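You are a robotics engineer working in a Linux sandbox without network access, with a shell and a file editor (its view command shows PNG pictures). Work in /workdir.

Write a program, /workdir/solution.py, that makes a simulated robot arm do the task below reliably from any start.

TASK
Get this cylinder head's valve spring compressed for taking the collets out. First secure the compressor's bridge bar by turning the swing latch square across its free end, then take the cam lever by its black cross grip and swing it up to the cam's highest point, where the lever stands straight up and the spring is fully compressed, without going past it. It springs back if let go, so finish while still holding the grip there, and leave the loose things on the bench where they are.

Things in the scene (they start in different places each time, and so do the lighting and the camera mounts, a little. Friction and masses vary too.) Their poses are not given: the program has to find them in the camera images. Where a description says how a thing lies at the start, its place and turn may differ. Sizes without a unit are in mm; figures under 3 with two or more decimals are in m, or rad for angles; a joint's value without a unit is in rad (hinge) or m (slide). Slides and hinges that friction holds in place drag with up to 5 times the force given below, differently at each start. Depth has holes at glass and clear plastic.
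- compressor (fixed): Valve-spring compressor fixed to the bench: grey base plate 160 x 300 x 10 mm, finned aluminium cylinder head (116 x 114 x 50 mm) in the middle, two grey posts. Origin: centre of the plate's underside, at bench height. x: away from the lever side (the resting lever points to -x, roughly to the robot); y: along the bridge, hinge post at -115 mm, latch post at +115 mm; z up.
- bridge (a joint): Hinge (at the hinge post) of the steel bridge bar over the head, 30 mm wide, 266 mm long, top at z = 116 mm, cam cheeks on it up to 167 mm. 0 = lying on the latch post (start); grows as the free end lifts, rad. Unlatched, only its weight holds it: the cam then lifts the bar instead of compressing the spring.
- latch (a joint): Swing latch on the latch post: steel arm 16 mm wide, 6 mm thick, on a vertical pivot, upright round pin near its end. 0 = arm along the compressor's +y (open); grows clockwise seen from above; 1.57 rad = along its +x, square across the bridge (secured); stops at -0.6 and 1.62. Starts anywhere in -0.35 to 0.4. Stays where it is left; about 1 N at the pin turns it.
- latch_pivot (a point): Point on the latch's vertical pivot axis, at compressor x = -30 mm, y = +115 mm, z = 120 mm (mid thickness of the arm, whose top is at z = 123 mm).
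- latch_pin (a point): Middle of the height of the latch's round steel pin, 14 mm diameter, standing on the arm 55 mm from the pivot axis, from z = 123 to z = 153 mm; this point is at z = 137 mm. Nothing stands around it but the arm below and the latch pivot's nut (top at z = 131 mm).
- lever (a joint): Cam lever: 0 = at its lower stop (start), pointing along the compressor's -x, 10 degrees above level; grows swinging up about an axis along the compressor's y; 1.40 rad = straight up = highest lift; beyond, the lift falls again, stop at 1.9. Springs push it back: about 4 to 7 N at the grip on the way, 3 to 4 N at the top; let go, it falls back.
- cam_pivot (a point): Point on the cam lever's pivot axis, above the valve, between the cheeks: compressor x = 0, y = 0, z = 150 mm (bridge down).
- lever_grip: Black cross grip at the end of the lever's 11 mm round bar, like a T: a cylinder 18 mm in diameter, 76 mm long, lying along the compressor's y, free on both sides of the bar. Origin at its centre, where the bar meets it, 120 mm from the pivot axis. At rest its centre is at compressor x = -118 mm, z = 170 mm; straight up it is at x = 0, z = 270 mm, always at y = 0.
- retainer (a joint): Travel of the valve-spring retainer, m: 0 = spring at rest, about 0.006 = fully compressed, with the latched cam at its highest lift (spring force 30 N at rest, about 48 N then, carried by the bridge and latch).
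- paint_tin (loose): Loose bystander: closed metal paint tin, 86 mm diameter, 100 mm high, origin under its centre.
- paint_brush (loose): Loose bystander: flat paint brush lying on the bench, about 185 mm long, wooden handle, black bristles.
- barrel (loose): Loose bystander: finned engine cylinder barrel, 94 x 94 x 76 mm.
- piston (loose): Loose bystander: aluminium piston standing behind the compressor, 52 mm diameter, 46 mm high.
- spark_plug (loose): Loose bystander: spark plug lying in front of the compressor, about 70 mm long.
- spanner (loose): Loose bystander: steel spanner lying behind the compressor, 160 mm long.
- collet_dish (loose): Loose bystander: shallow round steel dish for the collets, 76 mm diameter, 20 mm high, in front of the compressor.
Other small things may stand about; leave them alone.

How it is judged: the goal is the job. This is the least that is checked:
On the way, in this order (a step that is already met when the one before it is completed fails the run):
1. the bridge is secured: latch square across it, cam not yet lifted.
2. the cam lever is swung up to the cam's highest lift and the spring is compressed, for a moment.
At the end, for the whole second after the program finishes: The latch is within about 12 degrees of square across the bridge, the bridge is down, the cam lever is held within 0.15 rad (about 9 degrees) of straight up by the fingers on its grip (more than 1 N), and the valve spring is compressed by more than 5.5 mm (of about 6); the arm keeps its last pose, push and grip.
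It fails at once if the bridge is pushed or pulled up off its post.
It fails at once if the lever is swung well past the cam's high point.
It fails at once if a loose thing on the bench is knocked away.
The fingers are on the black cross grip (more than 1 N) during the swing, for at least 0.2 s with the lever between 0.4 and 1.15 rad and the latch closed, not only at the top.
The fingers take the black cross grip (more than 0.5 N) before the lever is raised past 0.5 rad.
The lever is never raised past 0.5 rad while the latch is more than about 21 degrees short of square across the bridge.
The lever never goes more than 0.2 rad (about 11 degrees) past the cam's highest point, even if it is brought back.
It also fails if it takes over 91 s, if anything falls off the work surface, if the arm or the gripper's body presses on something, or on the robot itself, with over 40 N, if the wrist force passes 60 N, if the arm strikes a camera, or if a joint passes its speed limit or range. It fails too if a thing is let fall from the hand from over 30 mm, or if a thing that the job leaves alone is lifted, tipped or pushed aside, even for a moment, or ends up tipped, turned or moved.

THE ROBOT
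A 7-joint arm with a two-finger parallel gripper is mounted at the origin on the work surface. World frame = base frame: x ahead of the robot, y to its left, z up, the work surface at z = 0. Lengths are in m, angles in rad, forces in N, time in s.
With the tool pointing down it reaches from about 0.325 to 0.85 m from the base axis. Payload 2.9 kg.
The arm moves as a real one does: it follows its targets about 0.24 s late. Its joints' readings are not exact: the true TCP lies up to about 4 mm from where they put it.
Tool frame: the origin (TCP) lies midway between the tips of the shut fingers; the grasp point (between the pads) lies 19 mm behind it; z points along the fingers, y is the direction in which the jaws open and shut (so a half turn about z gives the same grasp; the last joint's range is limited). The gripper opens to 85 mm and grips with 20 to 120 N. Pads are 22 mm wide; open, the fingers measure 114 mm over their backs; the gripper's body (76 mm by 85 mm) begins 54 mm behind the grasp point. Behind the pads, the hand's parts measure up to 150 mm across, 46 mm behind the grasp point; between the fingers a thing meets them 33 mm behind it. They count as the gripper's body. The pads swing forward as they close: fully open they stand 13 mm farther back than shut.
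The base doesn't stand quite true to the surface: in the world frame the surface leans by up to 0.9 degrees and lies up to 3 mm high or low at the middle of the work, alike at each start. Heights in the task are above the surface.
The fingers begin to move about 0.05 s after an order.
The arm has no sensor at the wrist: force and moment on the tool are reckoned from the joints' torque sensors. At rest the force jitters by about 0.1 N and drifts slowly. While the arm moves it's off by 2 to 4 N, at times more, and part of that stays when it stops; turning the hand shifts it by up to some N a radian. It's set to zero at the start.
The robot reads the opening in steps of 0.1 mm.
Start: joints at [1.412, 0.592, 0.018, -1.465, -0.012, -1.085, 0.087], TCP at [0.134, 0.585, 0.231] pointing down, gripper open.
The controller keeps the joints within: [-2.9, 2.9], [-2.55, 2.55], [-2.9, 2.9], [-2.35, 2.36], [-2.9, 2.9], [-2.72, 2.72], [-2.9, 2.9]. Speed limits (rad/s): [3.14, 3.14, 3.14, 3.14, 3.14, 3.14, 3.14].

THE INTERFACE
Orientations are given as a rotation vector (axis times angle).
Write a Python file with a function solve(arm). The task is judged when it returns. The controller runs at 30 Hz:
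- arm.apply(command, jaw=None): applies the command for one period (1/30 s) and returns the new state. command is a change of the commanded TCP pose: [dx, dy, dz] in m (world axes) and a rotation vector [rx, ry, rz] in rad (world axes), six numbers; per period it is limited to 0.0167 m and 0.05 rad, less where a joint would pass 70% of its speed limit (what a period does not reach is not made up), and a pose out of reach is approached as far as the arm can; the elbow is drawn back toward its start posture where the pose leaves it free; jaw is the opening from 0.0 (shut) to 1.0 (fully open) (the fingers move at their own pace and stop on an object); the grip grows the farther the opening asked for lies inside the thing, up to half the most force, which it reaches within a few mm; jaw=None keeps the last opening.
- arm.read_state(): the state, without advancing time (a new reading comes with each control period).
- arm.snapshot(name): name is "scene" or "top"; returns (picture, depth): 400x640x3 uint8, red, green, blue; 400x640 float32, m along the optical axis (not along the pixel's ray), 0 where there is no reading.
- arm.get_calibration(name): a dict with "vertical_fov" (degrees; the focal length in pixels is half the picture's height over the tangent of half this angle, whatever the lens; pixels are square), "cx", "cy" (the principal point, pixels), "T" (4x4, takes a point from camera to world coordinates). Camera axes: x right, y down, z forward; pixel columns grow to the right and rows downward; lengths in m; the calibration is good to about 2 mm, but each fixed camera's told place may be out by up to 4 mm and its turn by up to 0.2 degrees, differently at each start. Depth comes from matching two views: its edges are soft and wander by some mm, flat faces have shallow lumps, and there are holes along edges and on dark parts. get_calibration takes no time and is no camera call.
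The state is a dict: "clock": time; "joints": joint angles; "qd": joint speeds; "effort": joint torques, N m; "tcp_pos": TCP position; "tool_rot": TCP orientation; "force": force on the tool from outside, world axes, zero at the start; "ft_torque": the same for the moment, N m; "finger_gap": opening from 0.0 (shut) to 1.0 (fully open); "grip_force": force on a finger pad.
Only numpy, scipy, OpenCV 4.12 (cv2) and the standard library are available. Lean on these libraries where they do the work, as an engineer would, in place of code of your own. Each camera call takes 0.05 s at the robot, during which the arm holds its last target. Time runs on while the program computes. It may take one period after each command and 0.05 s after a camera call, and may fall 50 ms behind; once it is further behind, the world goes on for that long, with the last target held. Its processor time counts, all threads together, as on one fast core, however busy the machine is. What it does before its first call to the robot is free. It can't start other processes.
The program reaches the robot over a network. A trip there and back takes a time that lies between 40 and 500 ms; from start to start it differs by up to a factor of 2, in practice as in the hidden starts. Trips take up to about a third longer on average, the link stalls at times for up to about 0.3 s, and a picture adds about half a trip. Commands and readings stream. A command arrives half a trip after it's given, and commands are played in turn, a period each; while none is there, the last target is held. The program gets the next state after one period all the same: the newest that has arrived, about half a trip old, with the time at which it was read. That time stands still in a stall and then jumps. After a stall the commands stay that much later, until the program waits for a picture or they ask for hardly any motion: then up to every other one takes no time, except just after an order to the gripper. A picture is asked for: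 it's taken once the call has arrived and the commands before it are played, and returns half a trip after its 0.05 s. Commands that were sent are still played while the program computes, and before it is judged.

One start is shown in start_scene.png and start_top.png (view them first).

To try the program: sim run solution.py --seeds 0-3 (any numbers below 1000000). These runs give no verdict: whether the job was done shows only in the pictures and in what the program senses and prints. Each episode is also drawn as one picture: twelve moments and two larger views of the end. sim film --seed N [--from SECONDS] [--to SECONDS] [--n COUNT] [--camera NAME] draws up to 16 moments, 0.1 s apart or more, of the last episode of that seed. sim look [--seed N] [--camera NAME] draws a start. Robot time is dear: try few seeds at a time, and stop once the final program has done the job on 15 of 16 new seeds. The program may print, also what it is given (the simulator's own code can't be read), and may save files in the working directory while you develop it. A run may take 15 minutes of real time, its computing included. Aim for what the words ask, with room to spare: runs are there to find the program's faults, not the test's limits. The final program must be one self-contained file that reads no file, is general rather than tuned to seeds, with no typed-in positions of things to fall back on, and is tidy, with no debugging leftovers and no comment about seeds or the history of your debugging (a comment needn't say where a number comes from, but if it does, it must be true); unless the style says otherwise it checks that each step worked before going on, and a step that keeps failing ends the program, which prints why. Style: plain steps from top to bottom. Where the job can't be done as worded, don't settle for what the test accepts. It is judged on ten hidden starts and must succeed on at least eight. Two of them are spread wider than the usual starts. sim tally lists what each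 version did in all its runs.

View /workdir/start_scene.png

View /workdir/start_top.png

```bash
cd /workdir; ls -la; sim --help; sim run --help; sim look --help; sim film --help; nproc; python3 -c "import matplotlib; print(1)"
```

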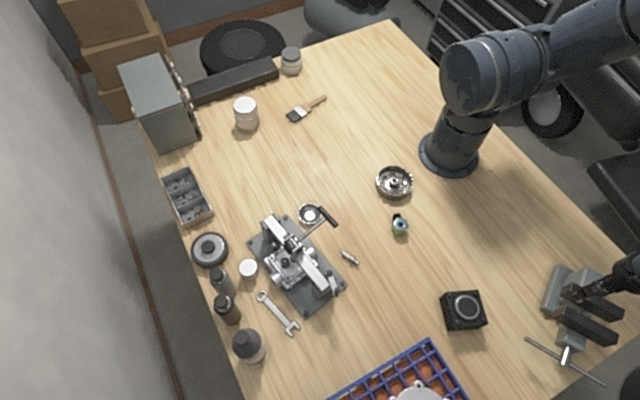

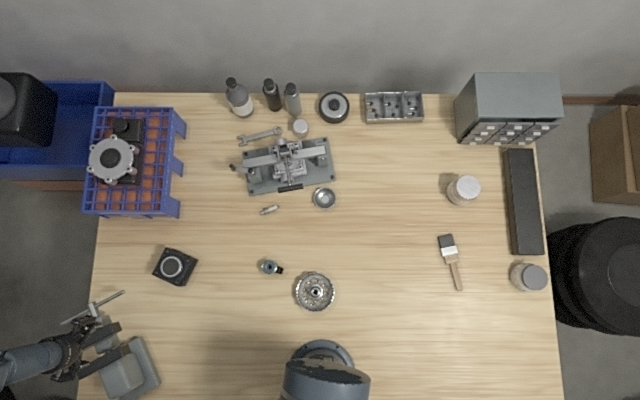

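```text
total 732
drwxr-xr-x  3 agent agent   4096 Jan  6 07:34 .
drwxr-xr-x 23 root  root    4096 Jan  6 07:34 ..
drwxr-xr-x  2 agent agent   4096 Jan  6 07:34 pics
-rw-r--r--  1 agent agent 390211 Jan  1  1970 start_scene.png
-rw-r--r--  1 agent agent 341686 Jan  1  1970 start_top.png
usage: sim [-h] {run,look,film,tally} ...

positional arguments:
  {run,look,film,tally}

options:
  -h, --help            show this help message and exit
usage: sim run [-h] [--seeds SEEDS] [--film] program

positional arguments:
  program

options:
  -h, --help     show this help message and exit
  --seeds SEEDS
  --film
usage: sim look [-h] [--seed SEED] [--camera CAMERA]

options:
  -h, --help       show this help message and exit
  --seed SEED
  --camera CAMERA
usage: sim film [-h] [--seed SEED] [--from START] [--to STOP] [--n N]
                [--camera CAMERA]

options:
  -h, --help       show this help message and exit
  --seed SEED
  --from START
  --to STOP
  --n N
  --camera CAMERA
4
Traceback (most recent call last):
  File "<string>", line 1, in <module>
    import matplotlib; print(1)
    ^^^^^^^^^^^^^^^^^
ModuleNotFoundError: No module named 'matplotlib'
```

```bash
cd /workdir; mkdir -p data; cat > grab.py <<'E'
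import numpy as np, pickle, os, time
def solve(arm):
    d={'state':arm.read_state()}
    for n in ('scene','top'):
        d[n]=[arm.snapshot(n) for _ in range(4)]
        d[n+'_cal']=arm.get_calibration(n)
        print(n,d[n+'_cal'], arm.read_state()['clock'])
    print(d['state'])
    k=len(os.listdir('/workdir/data'))
    pickle.dump(d,open(f'/workdir/data/g{k}_{os.getpid()}.pkl','wb'))
E
sim run grab.py --seeds 0-3; ls data pics
```

```text
seed 0: ran (4.07 s)
  peaks (forces smoothed over 0.04 s; joint_speed as a share of its limit): {'wrist_N': 0.16, 'joint_speed': 0.0}
  printed:
    scene {'vertical_fov': 56.15609647147241, 'cx': 315.05421505770653, 'cy': 198.04721170017837, 'T': array([[-0.8580897 ,  0.43598894, -0.27128529,  0.82812   ],
           [ 0.51328758,  0.74345091, -0.42873838,  0.46970899],
           [ 0.0147621 , -0.50714336, -0.86173528,  1.08619305],
           [ 0.        ,  0.        ,  0.        ,  1.        ]])} 1.2917
    top {'vertical_fov': 55.28990698283148, 'cx': 327.14298452342143, 'cy': 195.77852775396448, 'T': array([[-5.86451529e-03, -9.81639958e-01,  1.90653089e-01,
             3.15960134e-01],
           [-9.99980128e-01,  6.19799582e-03,  1.15288771e-03,
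            -3.21089902e-02],
           [-2.31338770e-03, -1.90642539e-01, -9.81656799e-01,
             1.25245688e+00],
           [ 0.00000000e+00,  0.00000000e+00,  0.00000000e+00,
             1.00000000e+00]])} 2.6667
    {'clock': 0.0, 'joints': array([ 1.41171647,  0.59201331,  0.02001487, -1.47126189, -0.01050677,
           -1.08487267,  0.08720263]), 'qd': array([-7.02831885e-03, -2.08217543e-03, -5.82880305e-03, -2.46774554e-04,
           -4.67981477e-06,  3.57065616e-03,  1.93225825e-04]), 'effort': array([-9.83056740e-01, -1.27005847e+02, -7.27935540e+00,  2.25144546e+01,
           -1.78008494e+00, -1.17603965e-01,  2.47045178e-02]), 'tcp_pos': array([0.13248529, 0.58182358, 0.22888834]), 'tool_rot': array([ 2.45410923,  1.95645814, -0.00937725]), 'force': array([0., 0., 0.]), 'ft_torque': array([-0.00138404, -0.00089525, -0.00208182]), 'grip_force': 0.0, 'finger_gap': 1.0003278688524588}
seed 1: ran (4.31 s)
  peaks (forces smoothed over 0.04 s; joint_speed as a share of its limit): {'wrist_N': 0.16, 'joint_speed': 0.0}
  printed:
    scene {'vertical_fov': 56.15609647147241, 'cx': 315.05421505770653, 'cy': 198.04721170017837, 'T': array([[-0.84002392,  0.46329396, -0.28234469,  0.83018476],
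           [ 0.54240897,  0.72896647, -0.41761273,  0.44559985],
           [ 0.01234235, -0.50395098, -0.86364407,  1.05117484],
           [ 0.        ,  0.        ,  0.        ,  1.        ]])} 1.4
    top {'vertical_fov': 55.28990698283148, 'cx': 327.14298452342143, 'cy': 195.77852775396448, 'T': array([[-0.04143287, -0.97944871,  0.19739184,  0.30022064],
           [-0.99908353,  0.04273821,  0.00235565, -0.02270726],
           [-0.01074342, -0.19711334, -0.98032184,  1.275919  ],
           [ 0.        ,  0.        ,  0.        ,  1.        ]])} 2.8917
    {'clock': 0.0, 'joints': array([ 1.41171812,  0.59201483,  0.02001256, -1.47126354, -0.0105063 ,
           -1.08486829,  0.08719936]), 'qd': array([-0.00672869, -0.00132123, -0.0019196 ,  0.0015258 ,  0.00025252,
            0.00201536,  0.00078025]), 'effort': array([-9.79466221e-01, -1.26979130e+02, -7.26651162e+00,  2.25462581e+01,
           -1.75628589e+00, -1.07342813e-01,  2.42862034e-02]), 'tcp_pos': array([0.13248549, 0.58182375, 0.22888707]), 'tool_rot': array([ 2.45410666,  1.95646172, -0.009375  ]), 'force': array([0., 0., 0.]), 'ft_torque': array([ 0.00205436, -0.00470029,  0.00139063]), 'grip_force': 0.0, 'finger_gap': 1.0003278688524588}
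seed 2: ran (5.38 s)
  peaks (forces smoothed over 0.04 s; joint_speed as a share of its limit): {'wrist_N': 0.16, 'joint_speed': 0.0}
  printed:
    scene {'vertical_fov': 56.15609647147241, 'cx': 315.05421505770653, 'cy': 198.04721170017837, 'T': array([[-0.84765825,  0.45384582, -0.27477166,  0.84736767],
           [ 0.53052413,  0.72076672, -0.44613841,  0.47569647],
           [-0.00443179, -0.52394589, -0.85174002,  1.07289875],
           [ 0.        ,  0.        ,  0.        ,  1.        ]])} 1.8583
    top {'vertical_fov': 55.28990698283148, 'cx': 327.14298452342143, 'cy': 195.77852775396448, 'T': array([[-1.11868714e-01, -9.74932113e-01,  1.92335037e-01,
             3.09770247e-01],
           [-9.93722934e-01,  1.09821299e-01, -2.13075827e-02,
            -5.29558888e-03],
           [-3.49037061e-04, -1.93511389e-01, -9.81097967e-01,
             1.28056185e+00],
           [ 0.00000000e+00,  0.00000000e+00,  0.00000000e+00,
             1.00000000e+00]])} 3.925
    {'clock': 0.0, 'joints': array([ 1.41172035,  0.59201489,  0.02001363, -1.47126205, -0.01050811,
           -1.08486696,  0.08720046]), 'qd': array([-3.70206059e-03, -5.03713899e-04, -2.90395502e-03, -1.74054644e-03,
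           -4.19012454e-07,  9.69878426e-04,  1.46875213e-04]), 'effort': array([-9.83538723e-01, -1.27003653e+02, -7.30644211e+00,  2.25141632e+01,
           -1.77276557e+00, -1.15790728e-01, -4.19400583e-03]), 'tcp_pos': array([0.13248437, 0.58182553, 0.22888754]), 'tool_rot': array([ 2.45410481,  1.95646595, -0.00937075]), 'force': array([0., 0., 0.]), 'ft_torque': array([ 0.00051738,  0.00269923, -0.0014701 ]), 'grip_force': 0.0, 'finger_gap': 1.0003278688524588}
seed 3: ran (6.22 s)
  peaks (forces smoothed over 0.04 s; joint_speed as a share of its limit): {'wrist_N': 0.16, 'joint_speed': 0.0}
  printed:
    scene {'vertical_fov': 56.15609647147241, 'cx': 315.05421505770653, 'cy': 198.04721170017837, 'T': array([[-0.84739686,  0.45404577, -0.27524715,  0.84655507],
           [ 0.53094332,  0.72873415, -0.43248783,  0.45840863],
           [ 0.00421273, -0.51262947, -0.8585996 ,  1.07488456],
           [ 0.        ,  0.        ,  0.        ,  1.        ]])} 2.2667
    top {'vertical_fov': 55.28990698283148, 'cx': 327.14298452342143, 'cy': 195.77852775396448, 'T': array([[ 0.02294119, -0.98613911,  0.164327  ,  0.32407657],
           [-0.99966933, -0.02071786,  0.01523129, -0.02141481],
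           [-0.01161566, -0.16462209, -0.98628832,  1.27949379],
           [ 0.        ,  0.        ,  0.        ,  1.        ]])} 4.7333
    {'clock': 0.0, 'joints': array([ 1.41171875,  0.59201459,  0.02001197, -1.47126223, -0.01050407,
           -1.08486916,  0.08720098]), 'qd': array([-4.77160065e-03, -9.93230223e-05, -4.53622559e-03, -1.26347905e-03,
           -9.93110050e-04, -7.86640351e-04, -1.20327731e-04]), 'effort': array([-9.56414131e-01, -1.26992244e+02, -7.29249352e+00,  2.24897639e+01,
           -1.77346016e+00, -1.00283584e-01,  2.98621293e-02]), 'tcp_pos': array([0.1324848 , 0.58182414, 0.22888755]), 'tool_rot': array([ 2.45411044,  1.9564596 , -0.00937601]), 'force': array([0., 0., 0.]), 'ft_torque': array([-0.00136727, -0.00190075, -0.00290658]), 'grip_force': 0.0, 'finger_gap': 1.0003278688524588}
4 run
data:
g0_879.pkl
g1_882.pkl
g2_880.pkl
g3_877.pkl

pics:
```

```bash
cd /workdir; cat > v.py <<'E'
import pickle,glob,numpy as np,cv2,sys
fs=sorted(glob.glob('data/g*.pkl'))
def proj(cal,p):
    T=np.linalg.inv(cal['T']);q=T[:3,:3]@p+T[:3,3];f=200/np.tan(np.radians(cal['vertical_fov'])/2)
    return q[0]/q[2]*f+cal['cx'],q[1]/q[2]*f+cal['cy']
def cloud(cal,d):
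    f=200/np.tan(np.radians(cal['vertical_fov'])/2)
    v,u=np.mgrid[:400,:640]
    P=np.stack([(u-cal['cx'])/f*d,(v-cal['cy'])/f*d,d],-1)
    return P@cal['T'][:3,:3].T+cal['T'][:3,3]
for i,fn in enumerate(fs):
    d=pickle.load(open(fn,'rb'));rows=[]
    for n in('top','scene'):
        im,de=d[n][0];c=d[n+'_cal']
        u,v=map(int,proj(c,np.array([.58,.03,.1])))
        P=cloud(c,de);z=np.clip(P[...,2]/.2*255,0,255).astype('u1');zc=cv2.applyColorMap(z,cv2.COLORMAP_TURBO);zc[de==0]=255
        s=np.s_[v-70:v+70,u-90:u+90]
        rows.append(np.hstack([cv2.resize(im[s][...,::-1],None,fx=5,fy=5,interpolation=cv2.INTER_CUBIC),cv2.resize(zc[s],None,fx=5,fy=5,interpolation=0)]))
        D=np.array([x[1] for x in d[n]]);ok=(D>0).all(0);print(n,np.median(D.std(0)[ok]),(D>0).mean(),ok.mean())
    cv2.imwrite(f'v{i}.png',np.vstack(rows))
E
python3 v.py; ls pics run* 
```

View /workdir/v0.png

View /workdir/v2.png

```text
top 0.0026923213 0.960658203125 0.92356640625
scene 0.0027192053 0.955595703125 0.9204609375
top 0.0027296895 0.9631259765625 0.9301015625
scene 0.0024970705 0.954833984375 0.91755859375
top 0.0028081203 0.9605185546875 0.92056640625
scene 0.0027597505 0.9548623046875 0.91609765625
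top 0.0027279477 0.9584482421875 0.91913671875
scene 0.0026502903 0.9536103515625 0.91612890625
pics:
ls: cannot access 'run*': No such file or directory
```

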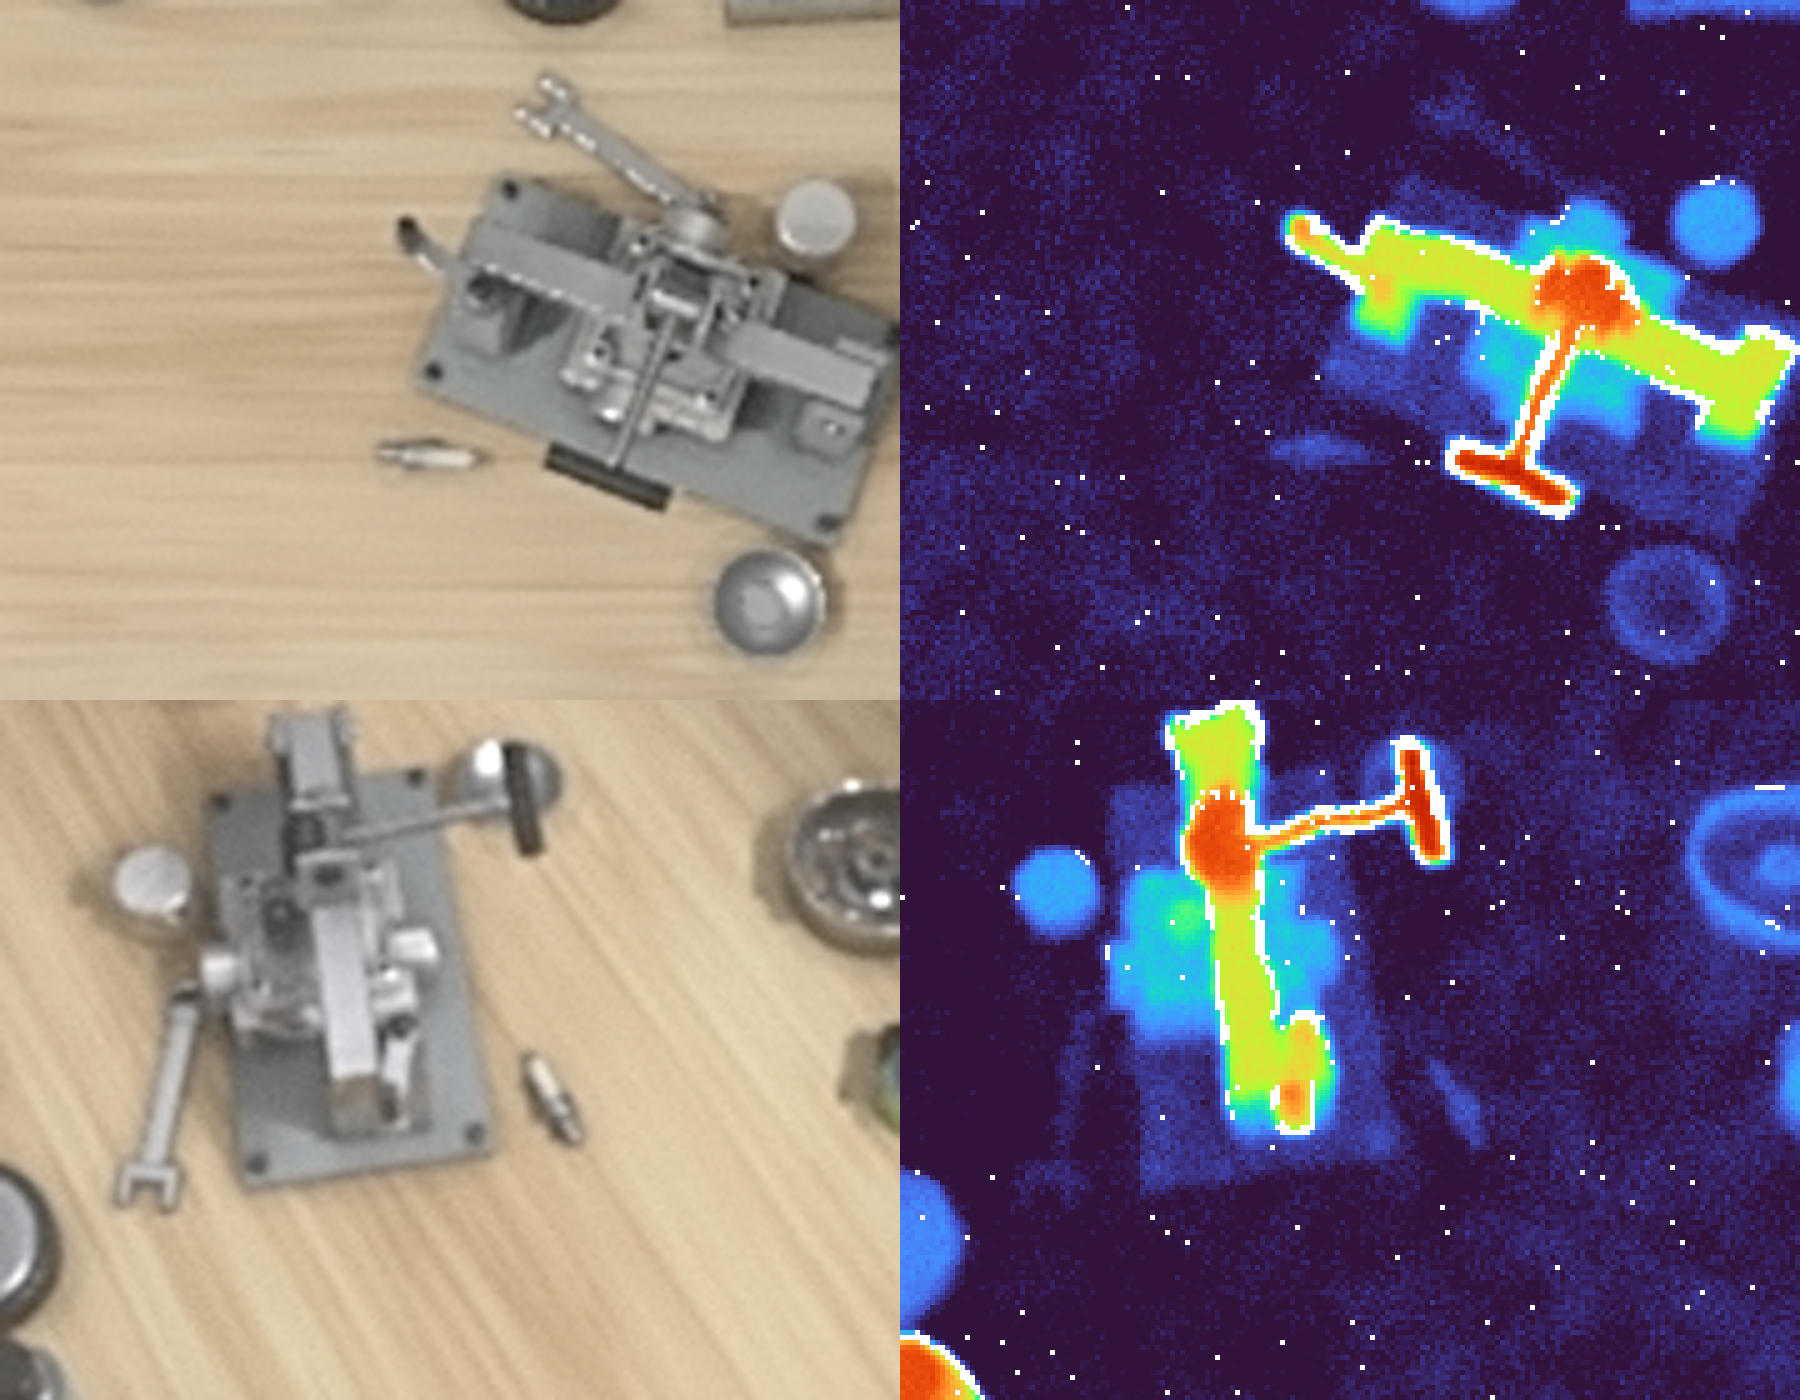

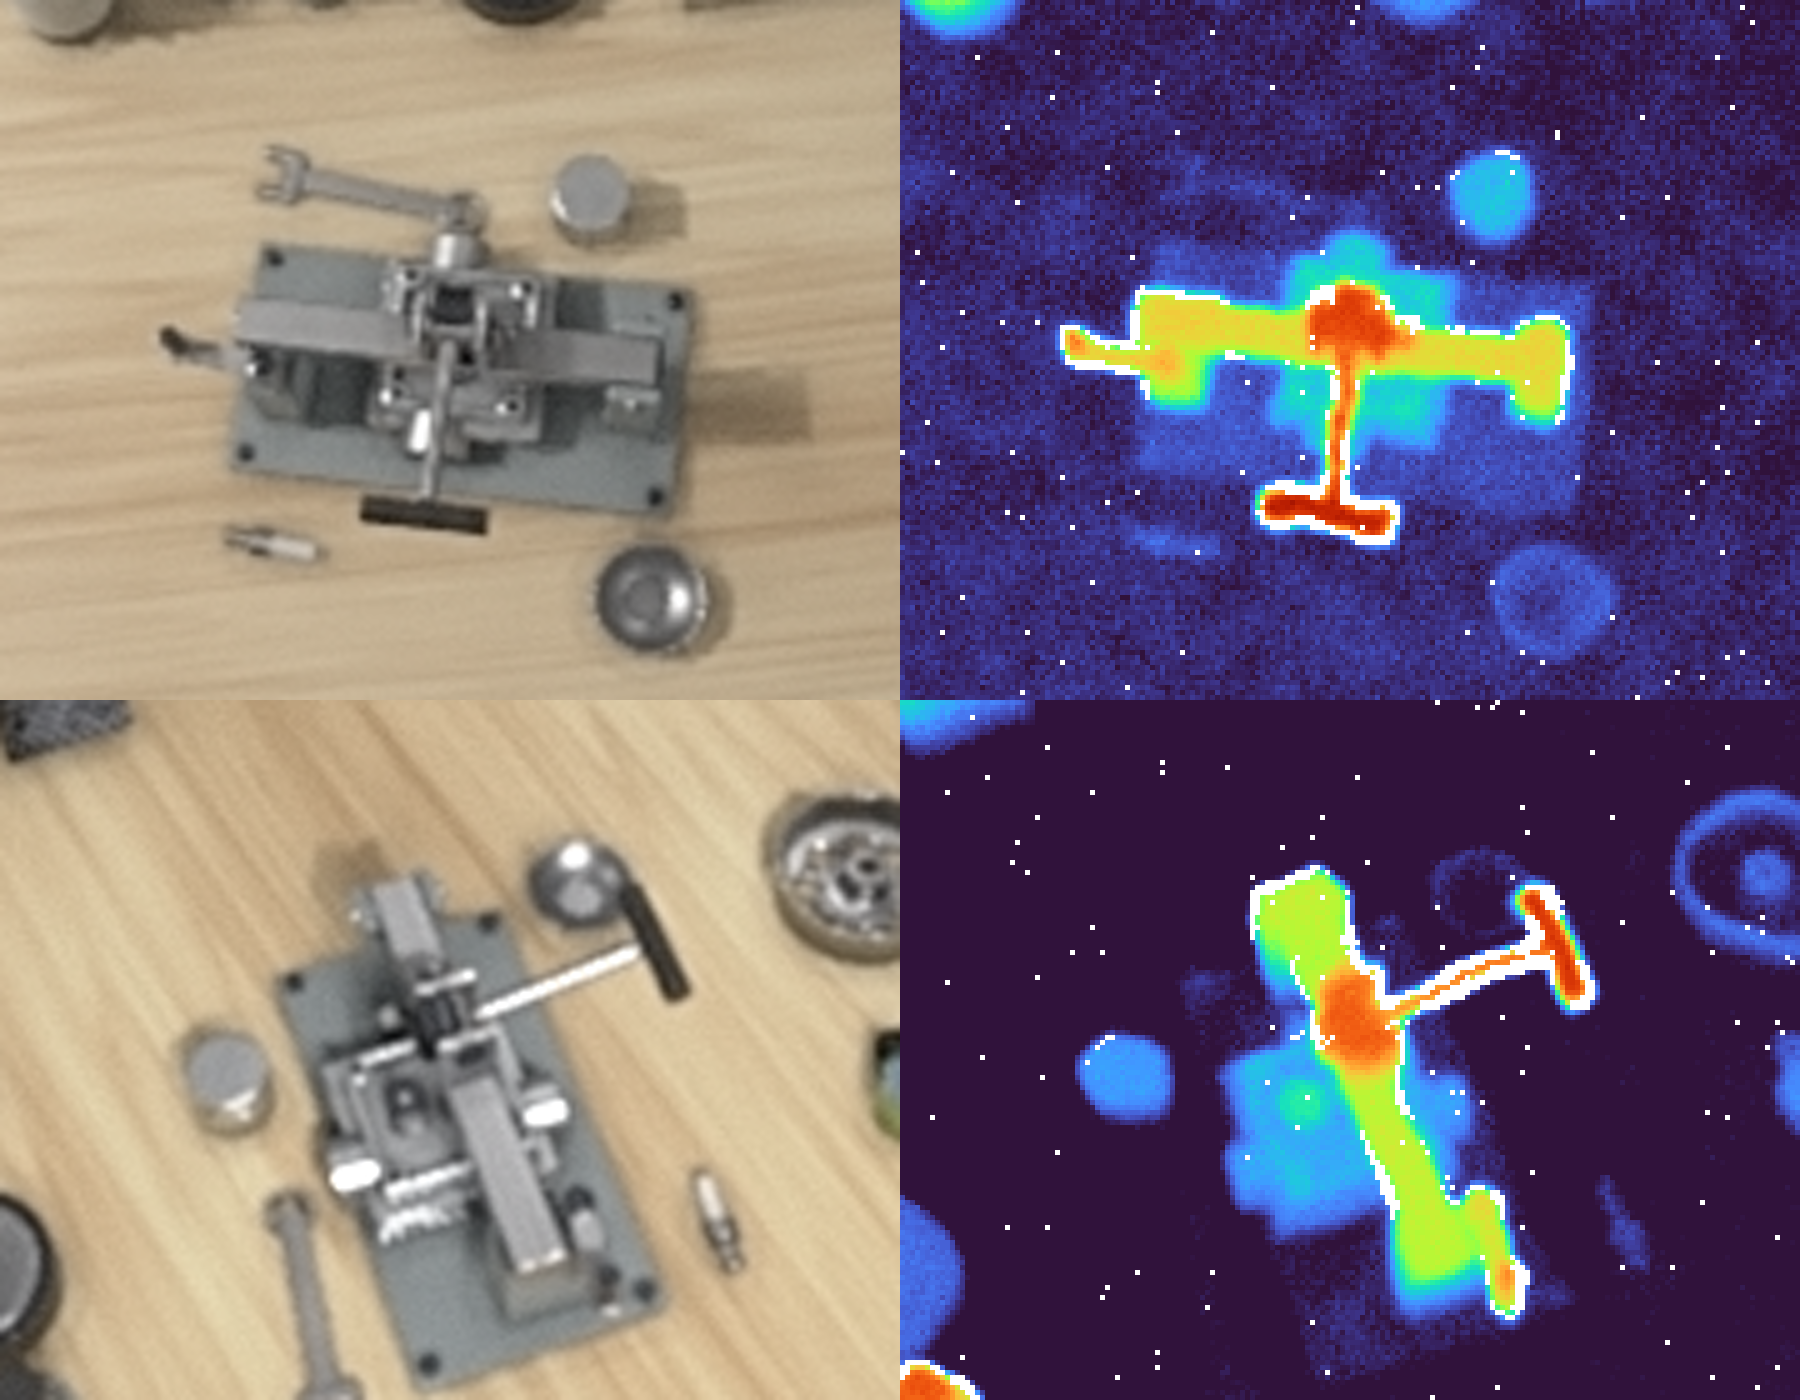

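```bash
cd /workdir; cat > v2.py <<'E'
import pickle,glob,numpy as np,cv2,sys
exec(open('v.py').read().split('for i,fn')[0])
rows=[]
for i,fn in enumerate(fs):
    d=pickle.load(open(fn,'rb'));row=[]
    for n in('top','scene'):
        D=np.array([x[1] for x in d[n]]);c=d[n+'_cal'];k=(D>0).sum(0);de=D.sum(0)/np.maximum(k,1)
        P=cloud(c,de);m=(k>0)&(abs(P[...,2])<.025)&(P[...,0]>.25)&(P[...,0]<.8)&(abs(P[...,1])<.4)
        Q=P[m];A=np.c_[Q[:,0]-.55,Q[:,1],np.ones(len(Q))];ok=np.ones(len(Q),bool)
        for t in(.012,.006,.004,.004,.004):
            w=np.linalg.lstsq(A[ok],Q[ok,2],rcond=None)[0];ok=abs(A@w-Q[:,2])<t
        print(i,n,np.degrees(w[:2]).round(2),(w[2]*1e3).round(1))
        h=P[...,2]-(w[0]*(P[...,0]-.55)+w[1]*P[...,1]+w[2])
        row.append(cv2.applyColorMap(np.clip(128+h/.01*128,0,255).astype('u1'),cv2.COLORMAP_TURBO))
    rows.append(np.hstack(row))
cv2.imwrite('v.png',np.vstack(rows[:3]))
E
python3 v2.py
```

View /workdir/v.png

```text
0 top [-0.42  0.31] 0.5
0 scene [-0.62  0.39] 1.1
1 top [-0.56  0.41] 4.1
1 scene [-0.44  0.3 ] -0.7
2 top [-0.32  0.23] 5.8
2 scene [-0.47  0.43] -6.8
3 top [-0.45  0.14] 2.9
3 scene [-0.38  0.2 ] 0.4
```

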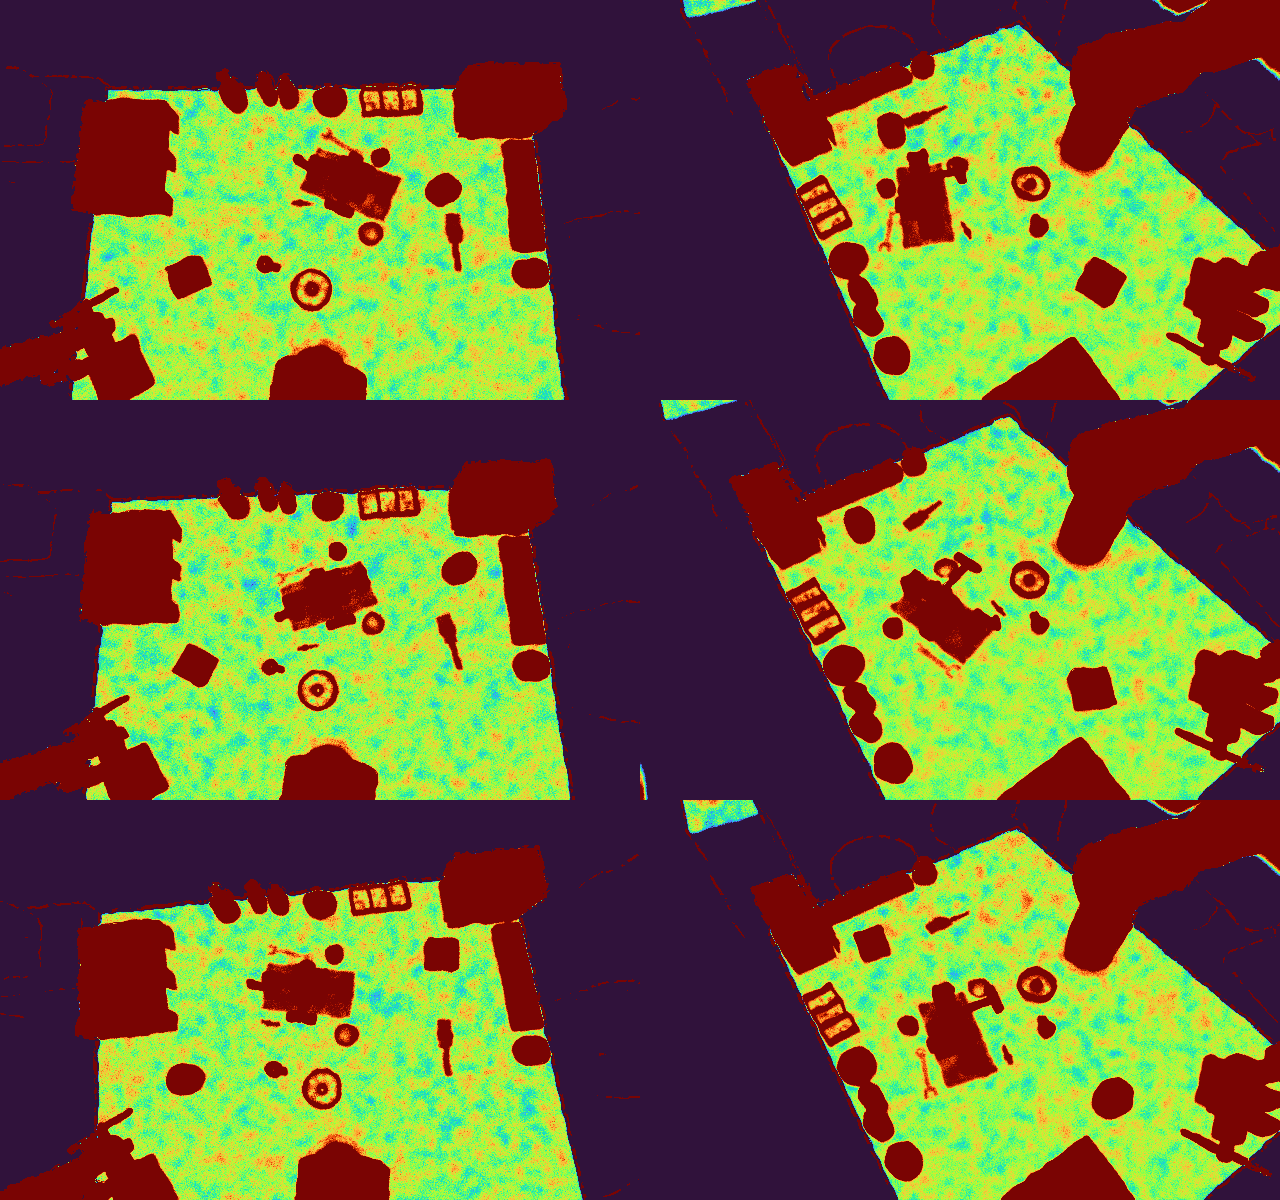

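```bash
cd /workdir; cat > perc.py <<'E'
import cv2
import numpy as np
from scipy.optimize import least_squares
from scipy.spatial.transform import Rotation as Rot

# Compressor geometry in its own frame, m and rad.
BRIDGE_TOP, BRIDGE_HALF_WIDTH, BRIDGE_HALF_LENGTH = 0.116, 0.015, 0.133
LATCH_PIVOT = np.array([-0.030, 0.115])
PIN_ARM, PIN_RADIUS, PIN_TOP = 0.055, 0.007, 0.153
CAM_PIVOT = np.array([0.0, 0.0, 0.150])
LEVER_LENGTH, LEVER_REST_SLOPE = 0.120, np.radians(10)
GRIP_RADIUS, GRIP_HALF_LENGTH = 0.009, 0.038

def point_cloud(cal, depths):
    """World points from the mean of several depth images."""
    depths = np.array(depths)
    count = (depths > 0).sum(0)
    v, u = np.nonzero(2 * count >= len(depths))
    z = depths.sum(0)[v, u] / count[v, u]
    f = depths.shape[1] / 2 / np.tan(np.radians(cal["vertical_fov"]) / 2)
    points = np.c_[(u - cal["cx"]) / f * z, (v - cal["cy"]) / f * z, z]
    return points @ cal["T"][:3, :3].T + cal["T"][:3, 3]

def bench_plane(points):
    """(a, b, c) of the bench top z = a x + b y + c."""
    p = points[(abs(points[:, 2]) < 0.025) & (abs(np.hypot(points[:, 0], points[:, 1]) - 0.55) < 0.3)][::5]
    rows = np.c_[p[:, :2], np.ones(len(p))]
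    keep = np.ones(len(p), bool)
    for tolerance in (0.012, 0.006, 0.004, 0.004, 0.004):
        plane = np.linalg.lstsq(rows[keep], p[keep, 2], rcond=None)[0]
        keep = abs(rows @ plane - p[:, 2]) < tolerance
    return plane

def levelled(points, plane):
    """Points as (x, y) of their foot on the bench and height above it."""
    height = points[:, 2] - points[:, :2] @ plane[:2] - plane[2]
    return np.c_[points[:, :2] + height[:, None] * plane[:2], height]

def to_compressor(points, pose):
    return (points - [pose[0], pose[1], 0]) @ Rot.from_euler("z", pose[2]).as_matrix()

def coarse_pose(points):
    cell, half = 0.004, 40
    corner, shape = np.array([0.1, -0.7]), (220, 350)
    bands = ((0.040, 0.085), (0.100, 0.130), (0.145, 0.195))
    maps = []
    for low, high in bands:
        p = points[(points[:, 2] > low) & (points[:, 2] < high)]
        grid = np.histogram2d(p[:, 0], p[:, 1], shape, np.c_[corner, corner + cell * np.array(shape)])[0]
        maps.append(grid > 0)
    scene = np.dstack(maps).astype(np.float32)
    x, y = np.mgrid[-half:half + 1, -half:half + 1] * cell
    cam = (abs(x) < 0.02) & (abs(y) < 0.022)
    bridge = (abs(x) < BRIDGE_HALF_WIDTH) & (abs(y) < BRIDGE_HALF_LENGTH)
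    lever = ((abs(x + 0.06) < 0.06) & (abs(y) < 0.005)) | ((abs(x + 0.118) < GRIP_RADIUS) & (abs(y) < GRIP_HALF_LENGTH))
    head = (abs(x) < 0.058) & (abs(y) < 0.057)
    model = np.dstack([head & ~bridge, bridge & ~cam, cam | lever]).astype(np.float32)
    best = (-1, None)
    for yaw in np.arange(-72, 73, 4):
        turned = cv2.warpAffine(model, cv2.getRotationMatrix2D((half, half), float(yaw), 1), model.shape[:2])
        _, score, _, (col, row) = cv2.minMaxLoc(cv2.matchTemplate(scene, turned, cv2.TM_CCOEFF_NORMED))
        if score > best[0]:
            best = (score, np.r_[corner + cell * (np.array([row, col]) + half + 0.5), np.radians(yaw)])
    return best
E
cat > v3.py <<'E'
import pickle,glob,time
from perc import *
exec(open('v.py').read().split('for i,fn')[0])
rows=[]
for i,fn in enumerate(fs):
    d=pickle.load(open(fn,'rb'));row=[]
    for n in('top','scene'):
        c=d[n+'_cal'];t=time.process_time()
        P=point_cloud(c,[x[1] for x in d[n]]);pl=bench_plane(P);L=levelled(P,pl)
        s,pose=coarse_pose(L);print(i,n,round(s,2),pose.round(4),time.process_time()-t)
        Q=to_compressor(L,pose);Q=Q[(abs(Q[:,0]+.04)<.11)&(abs(Q[:,1]-.025)<.19)];Q=Q[np.argsort(Q[:,2])]
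        im=np.zeros((440,760,3),'u1');col=cv2.applyColorMap(np.clip((Q[:,2]-.06)/.13*255,0,255).astype('u1')[:,None],cv2.COLORMAP_TURBO)[:,0]
        f=lambda x,y:(int((.215-y)*2000),int((.07-x)*2000))
        for q,k in zip(Q,col):cv2.circle(im,f(*q[:2]),2,k.tolist(),-1)
        cv2.rectangle(im,f(-.015,-.133),f(.015,.133),(255,255,255));cv2.rectangle(im,f(-.127,-.038),f(-.109,.038),(255,255,255));cv2.circle(im,f(-.03,.115),110,(255,255,255));cv2.circle(im,f(-.03,.115),4,(255,255,255))
        row.append(im)
    rows.append(np.hstack(row))
cv2.imwrite('v.png',np.vstack(rows))
E
python3 v3.py
```

View /workdir/v.png

```text
0 top 0.59 [ 0.602  -0.106  -0.3491] 0.6355701759999999
0 scene 0.61 [ 0.59   -0.106  -0.3491] 0.6711861350000001
1 top 0.61 [ 0.558  -0.022   0.2793] 0.6570690320000003
1 scene 0.55 [ 0.562  -0.026   0.3491] 0.6519261609999996
2 top 0.61 [ 0.59    0.03   -0.2094] 0.6580297230000003
2 scene 0.6 [ 0.574   0.03   -0.2094] 0.6416424479999998
3 top 0.58 [ 0.61   -0.022  -0.0698] 0.6413334280000003
3 scene 0.57 [ 0.61   -0.018  -0.0698] 0.644298719
```

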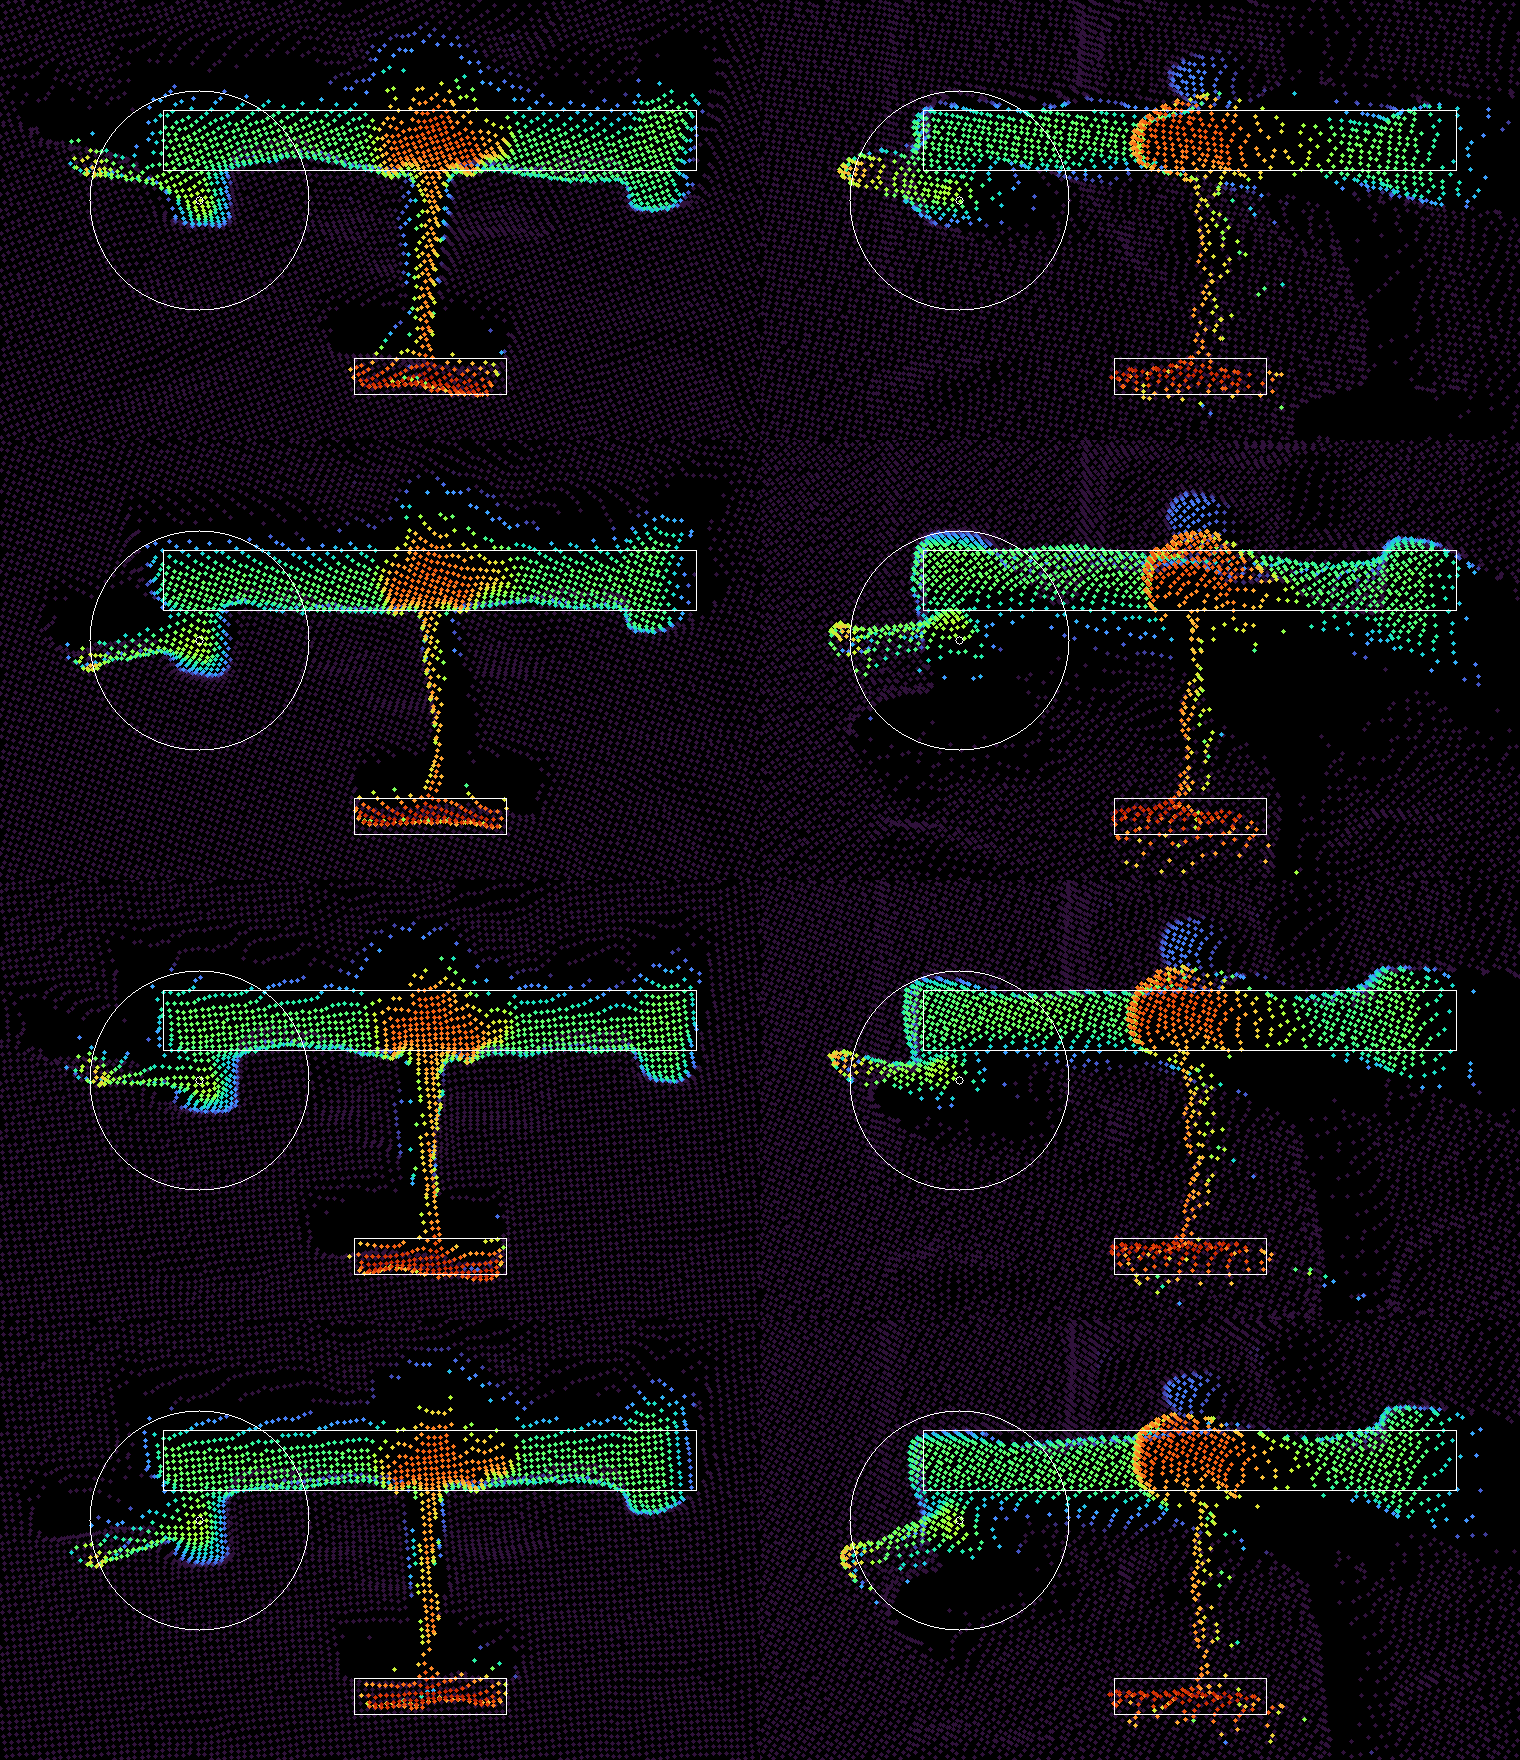

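```bash
cd /workdir; cat > v4.py <<'E'
import pickle,glob,time
from perc import *
exec(open('v.py').read().split('for i,fn')[0])
rows=[]
for i,fn in enumerate(fs):
    d=pickle.load(open(fn,'rb'));row=[]
    for n in('top','scene'):
        c=d[n+'_cal']
        P=point_cloud(c,[x[1] for x in d[n]]);pl=bench_plane(P);L=levelled(P,pl)
        s,pose=coarse_pose(L)
        img=np.mean([x[0] for x in d[n]],0).astype('u1')
        x,y=np.mgrid[.11:-.11:-.0005,.19:-.19:-.0005]
        W=np.stack([x,y,0*x+.012],-1).reshape(-1,3)@Rot.from_euler('z',pose[2]).as_matrix().T+[pose[0],pose[1],0]
        W[:,2]+=W[:,:2]@pl[:2]+pl[2]
        T=np.linalg.inv(c['T']);q=W@T[:3,:3].T+T[:3,3];f=200/np.tan(np.radians(c['vertical_fov'])/2)
        u=(q[:,0]/q[:,2]*f+c['cx']).reshape(x.shape).astype('f4');v=(q[:,1]/q[:,2]*f+c['cy']).reshape(x.shape).astype('f4')
        im=cv2.remap(img[...,::-1].copy(),u,v,cv2.INTER_CUBIC)
        f=lambda x,y:(int((.19-y)*2000),int((.11-x)*2000))
        cv2.rectangle(im,f(-.08,-.15),f(.08,.15),(0,0,255))
        for a in(-1,1):
            for b in(-1,1):cv2.circle(im,f(a*.066,b*.136),16,(0,255,0))
        row.append(im)
    rows.append(np.hstack(row))
cv2.imwrite('v.png',np.vstack(rows))
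E
python3 v4.py
```

View /workdir/v.png

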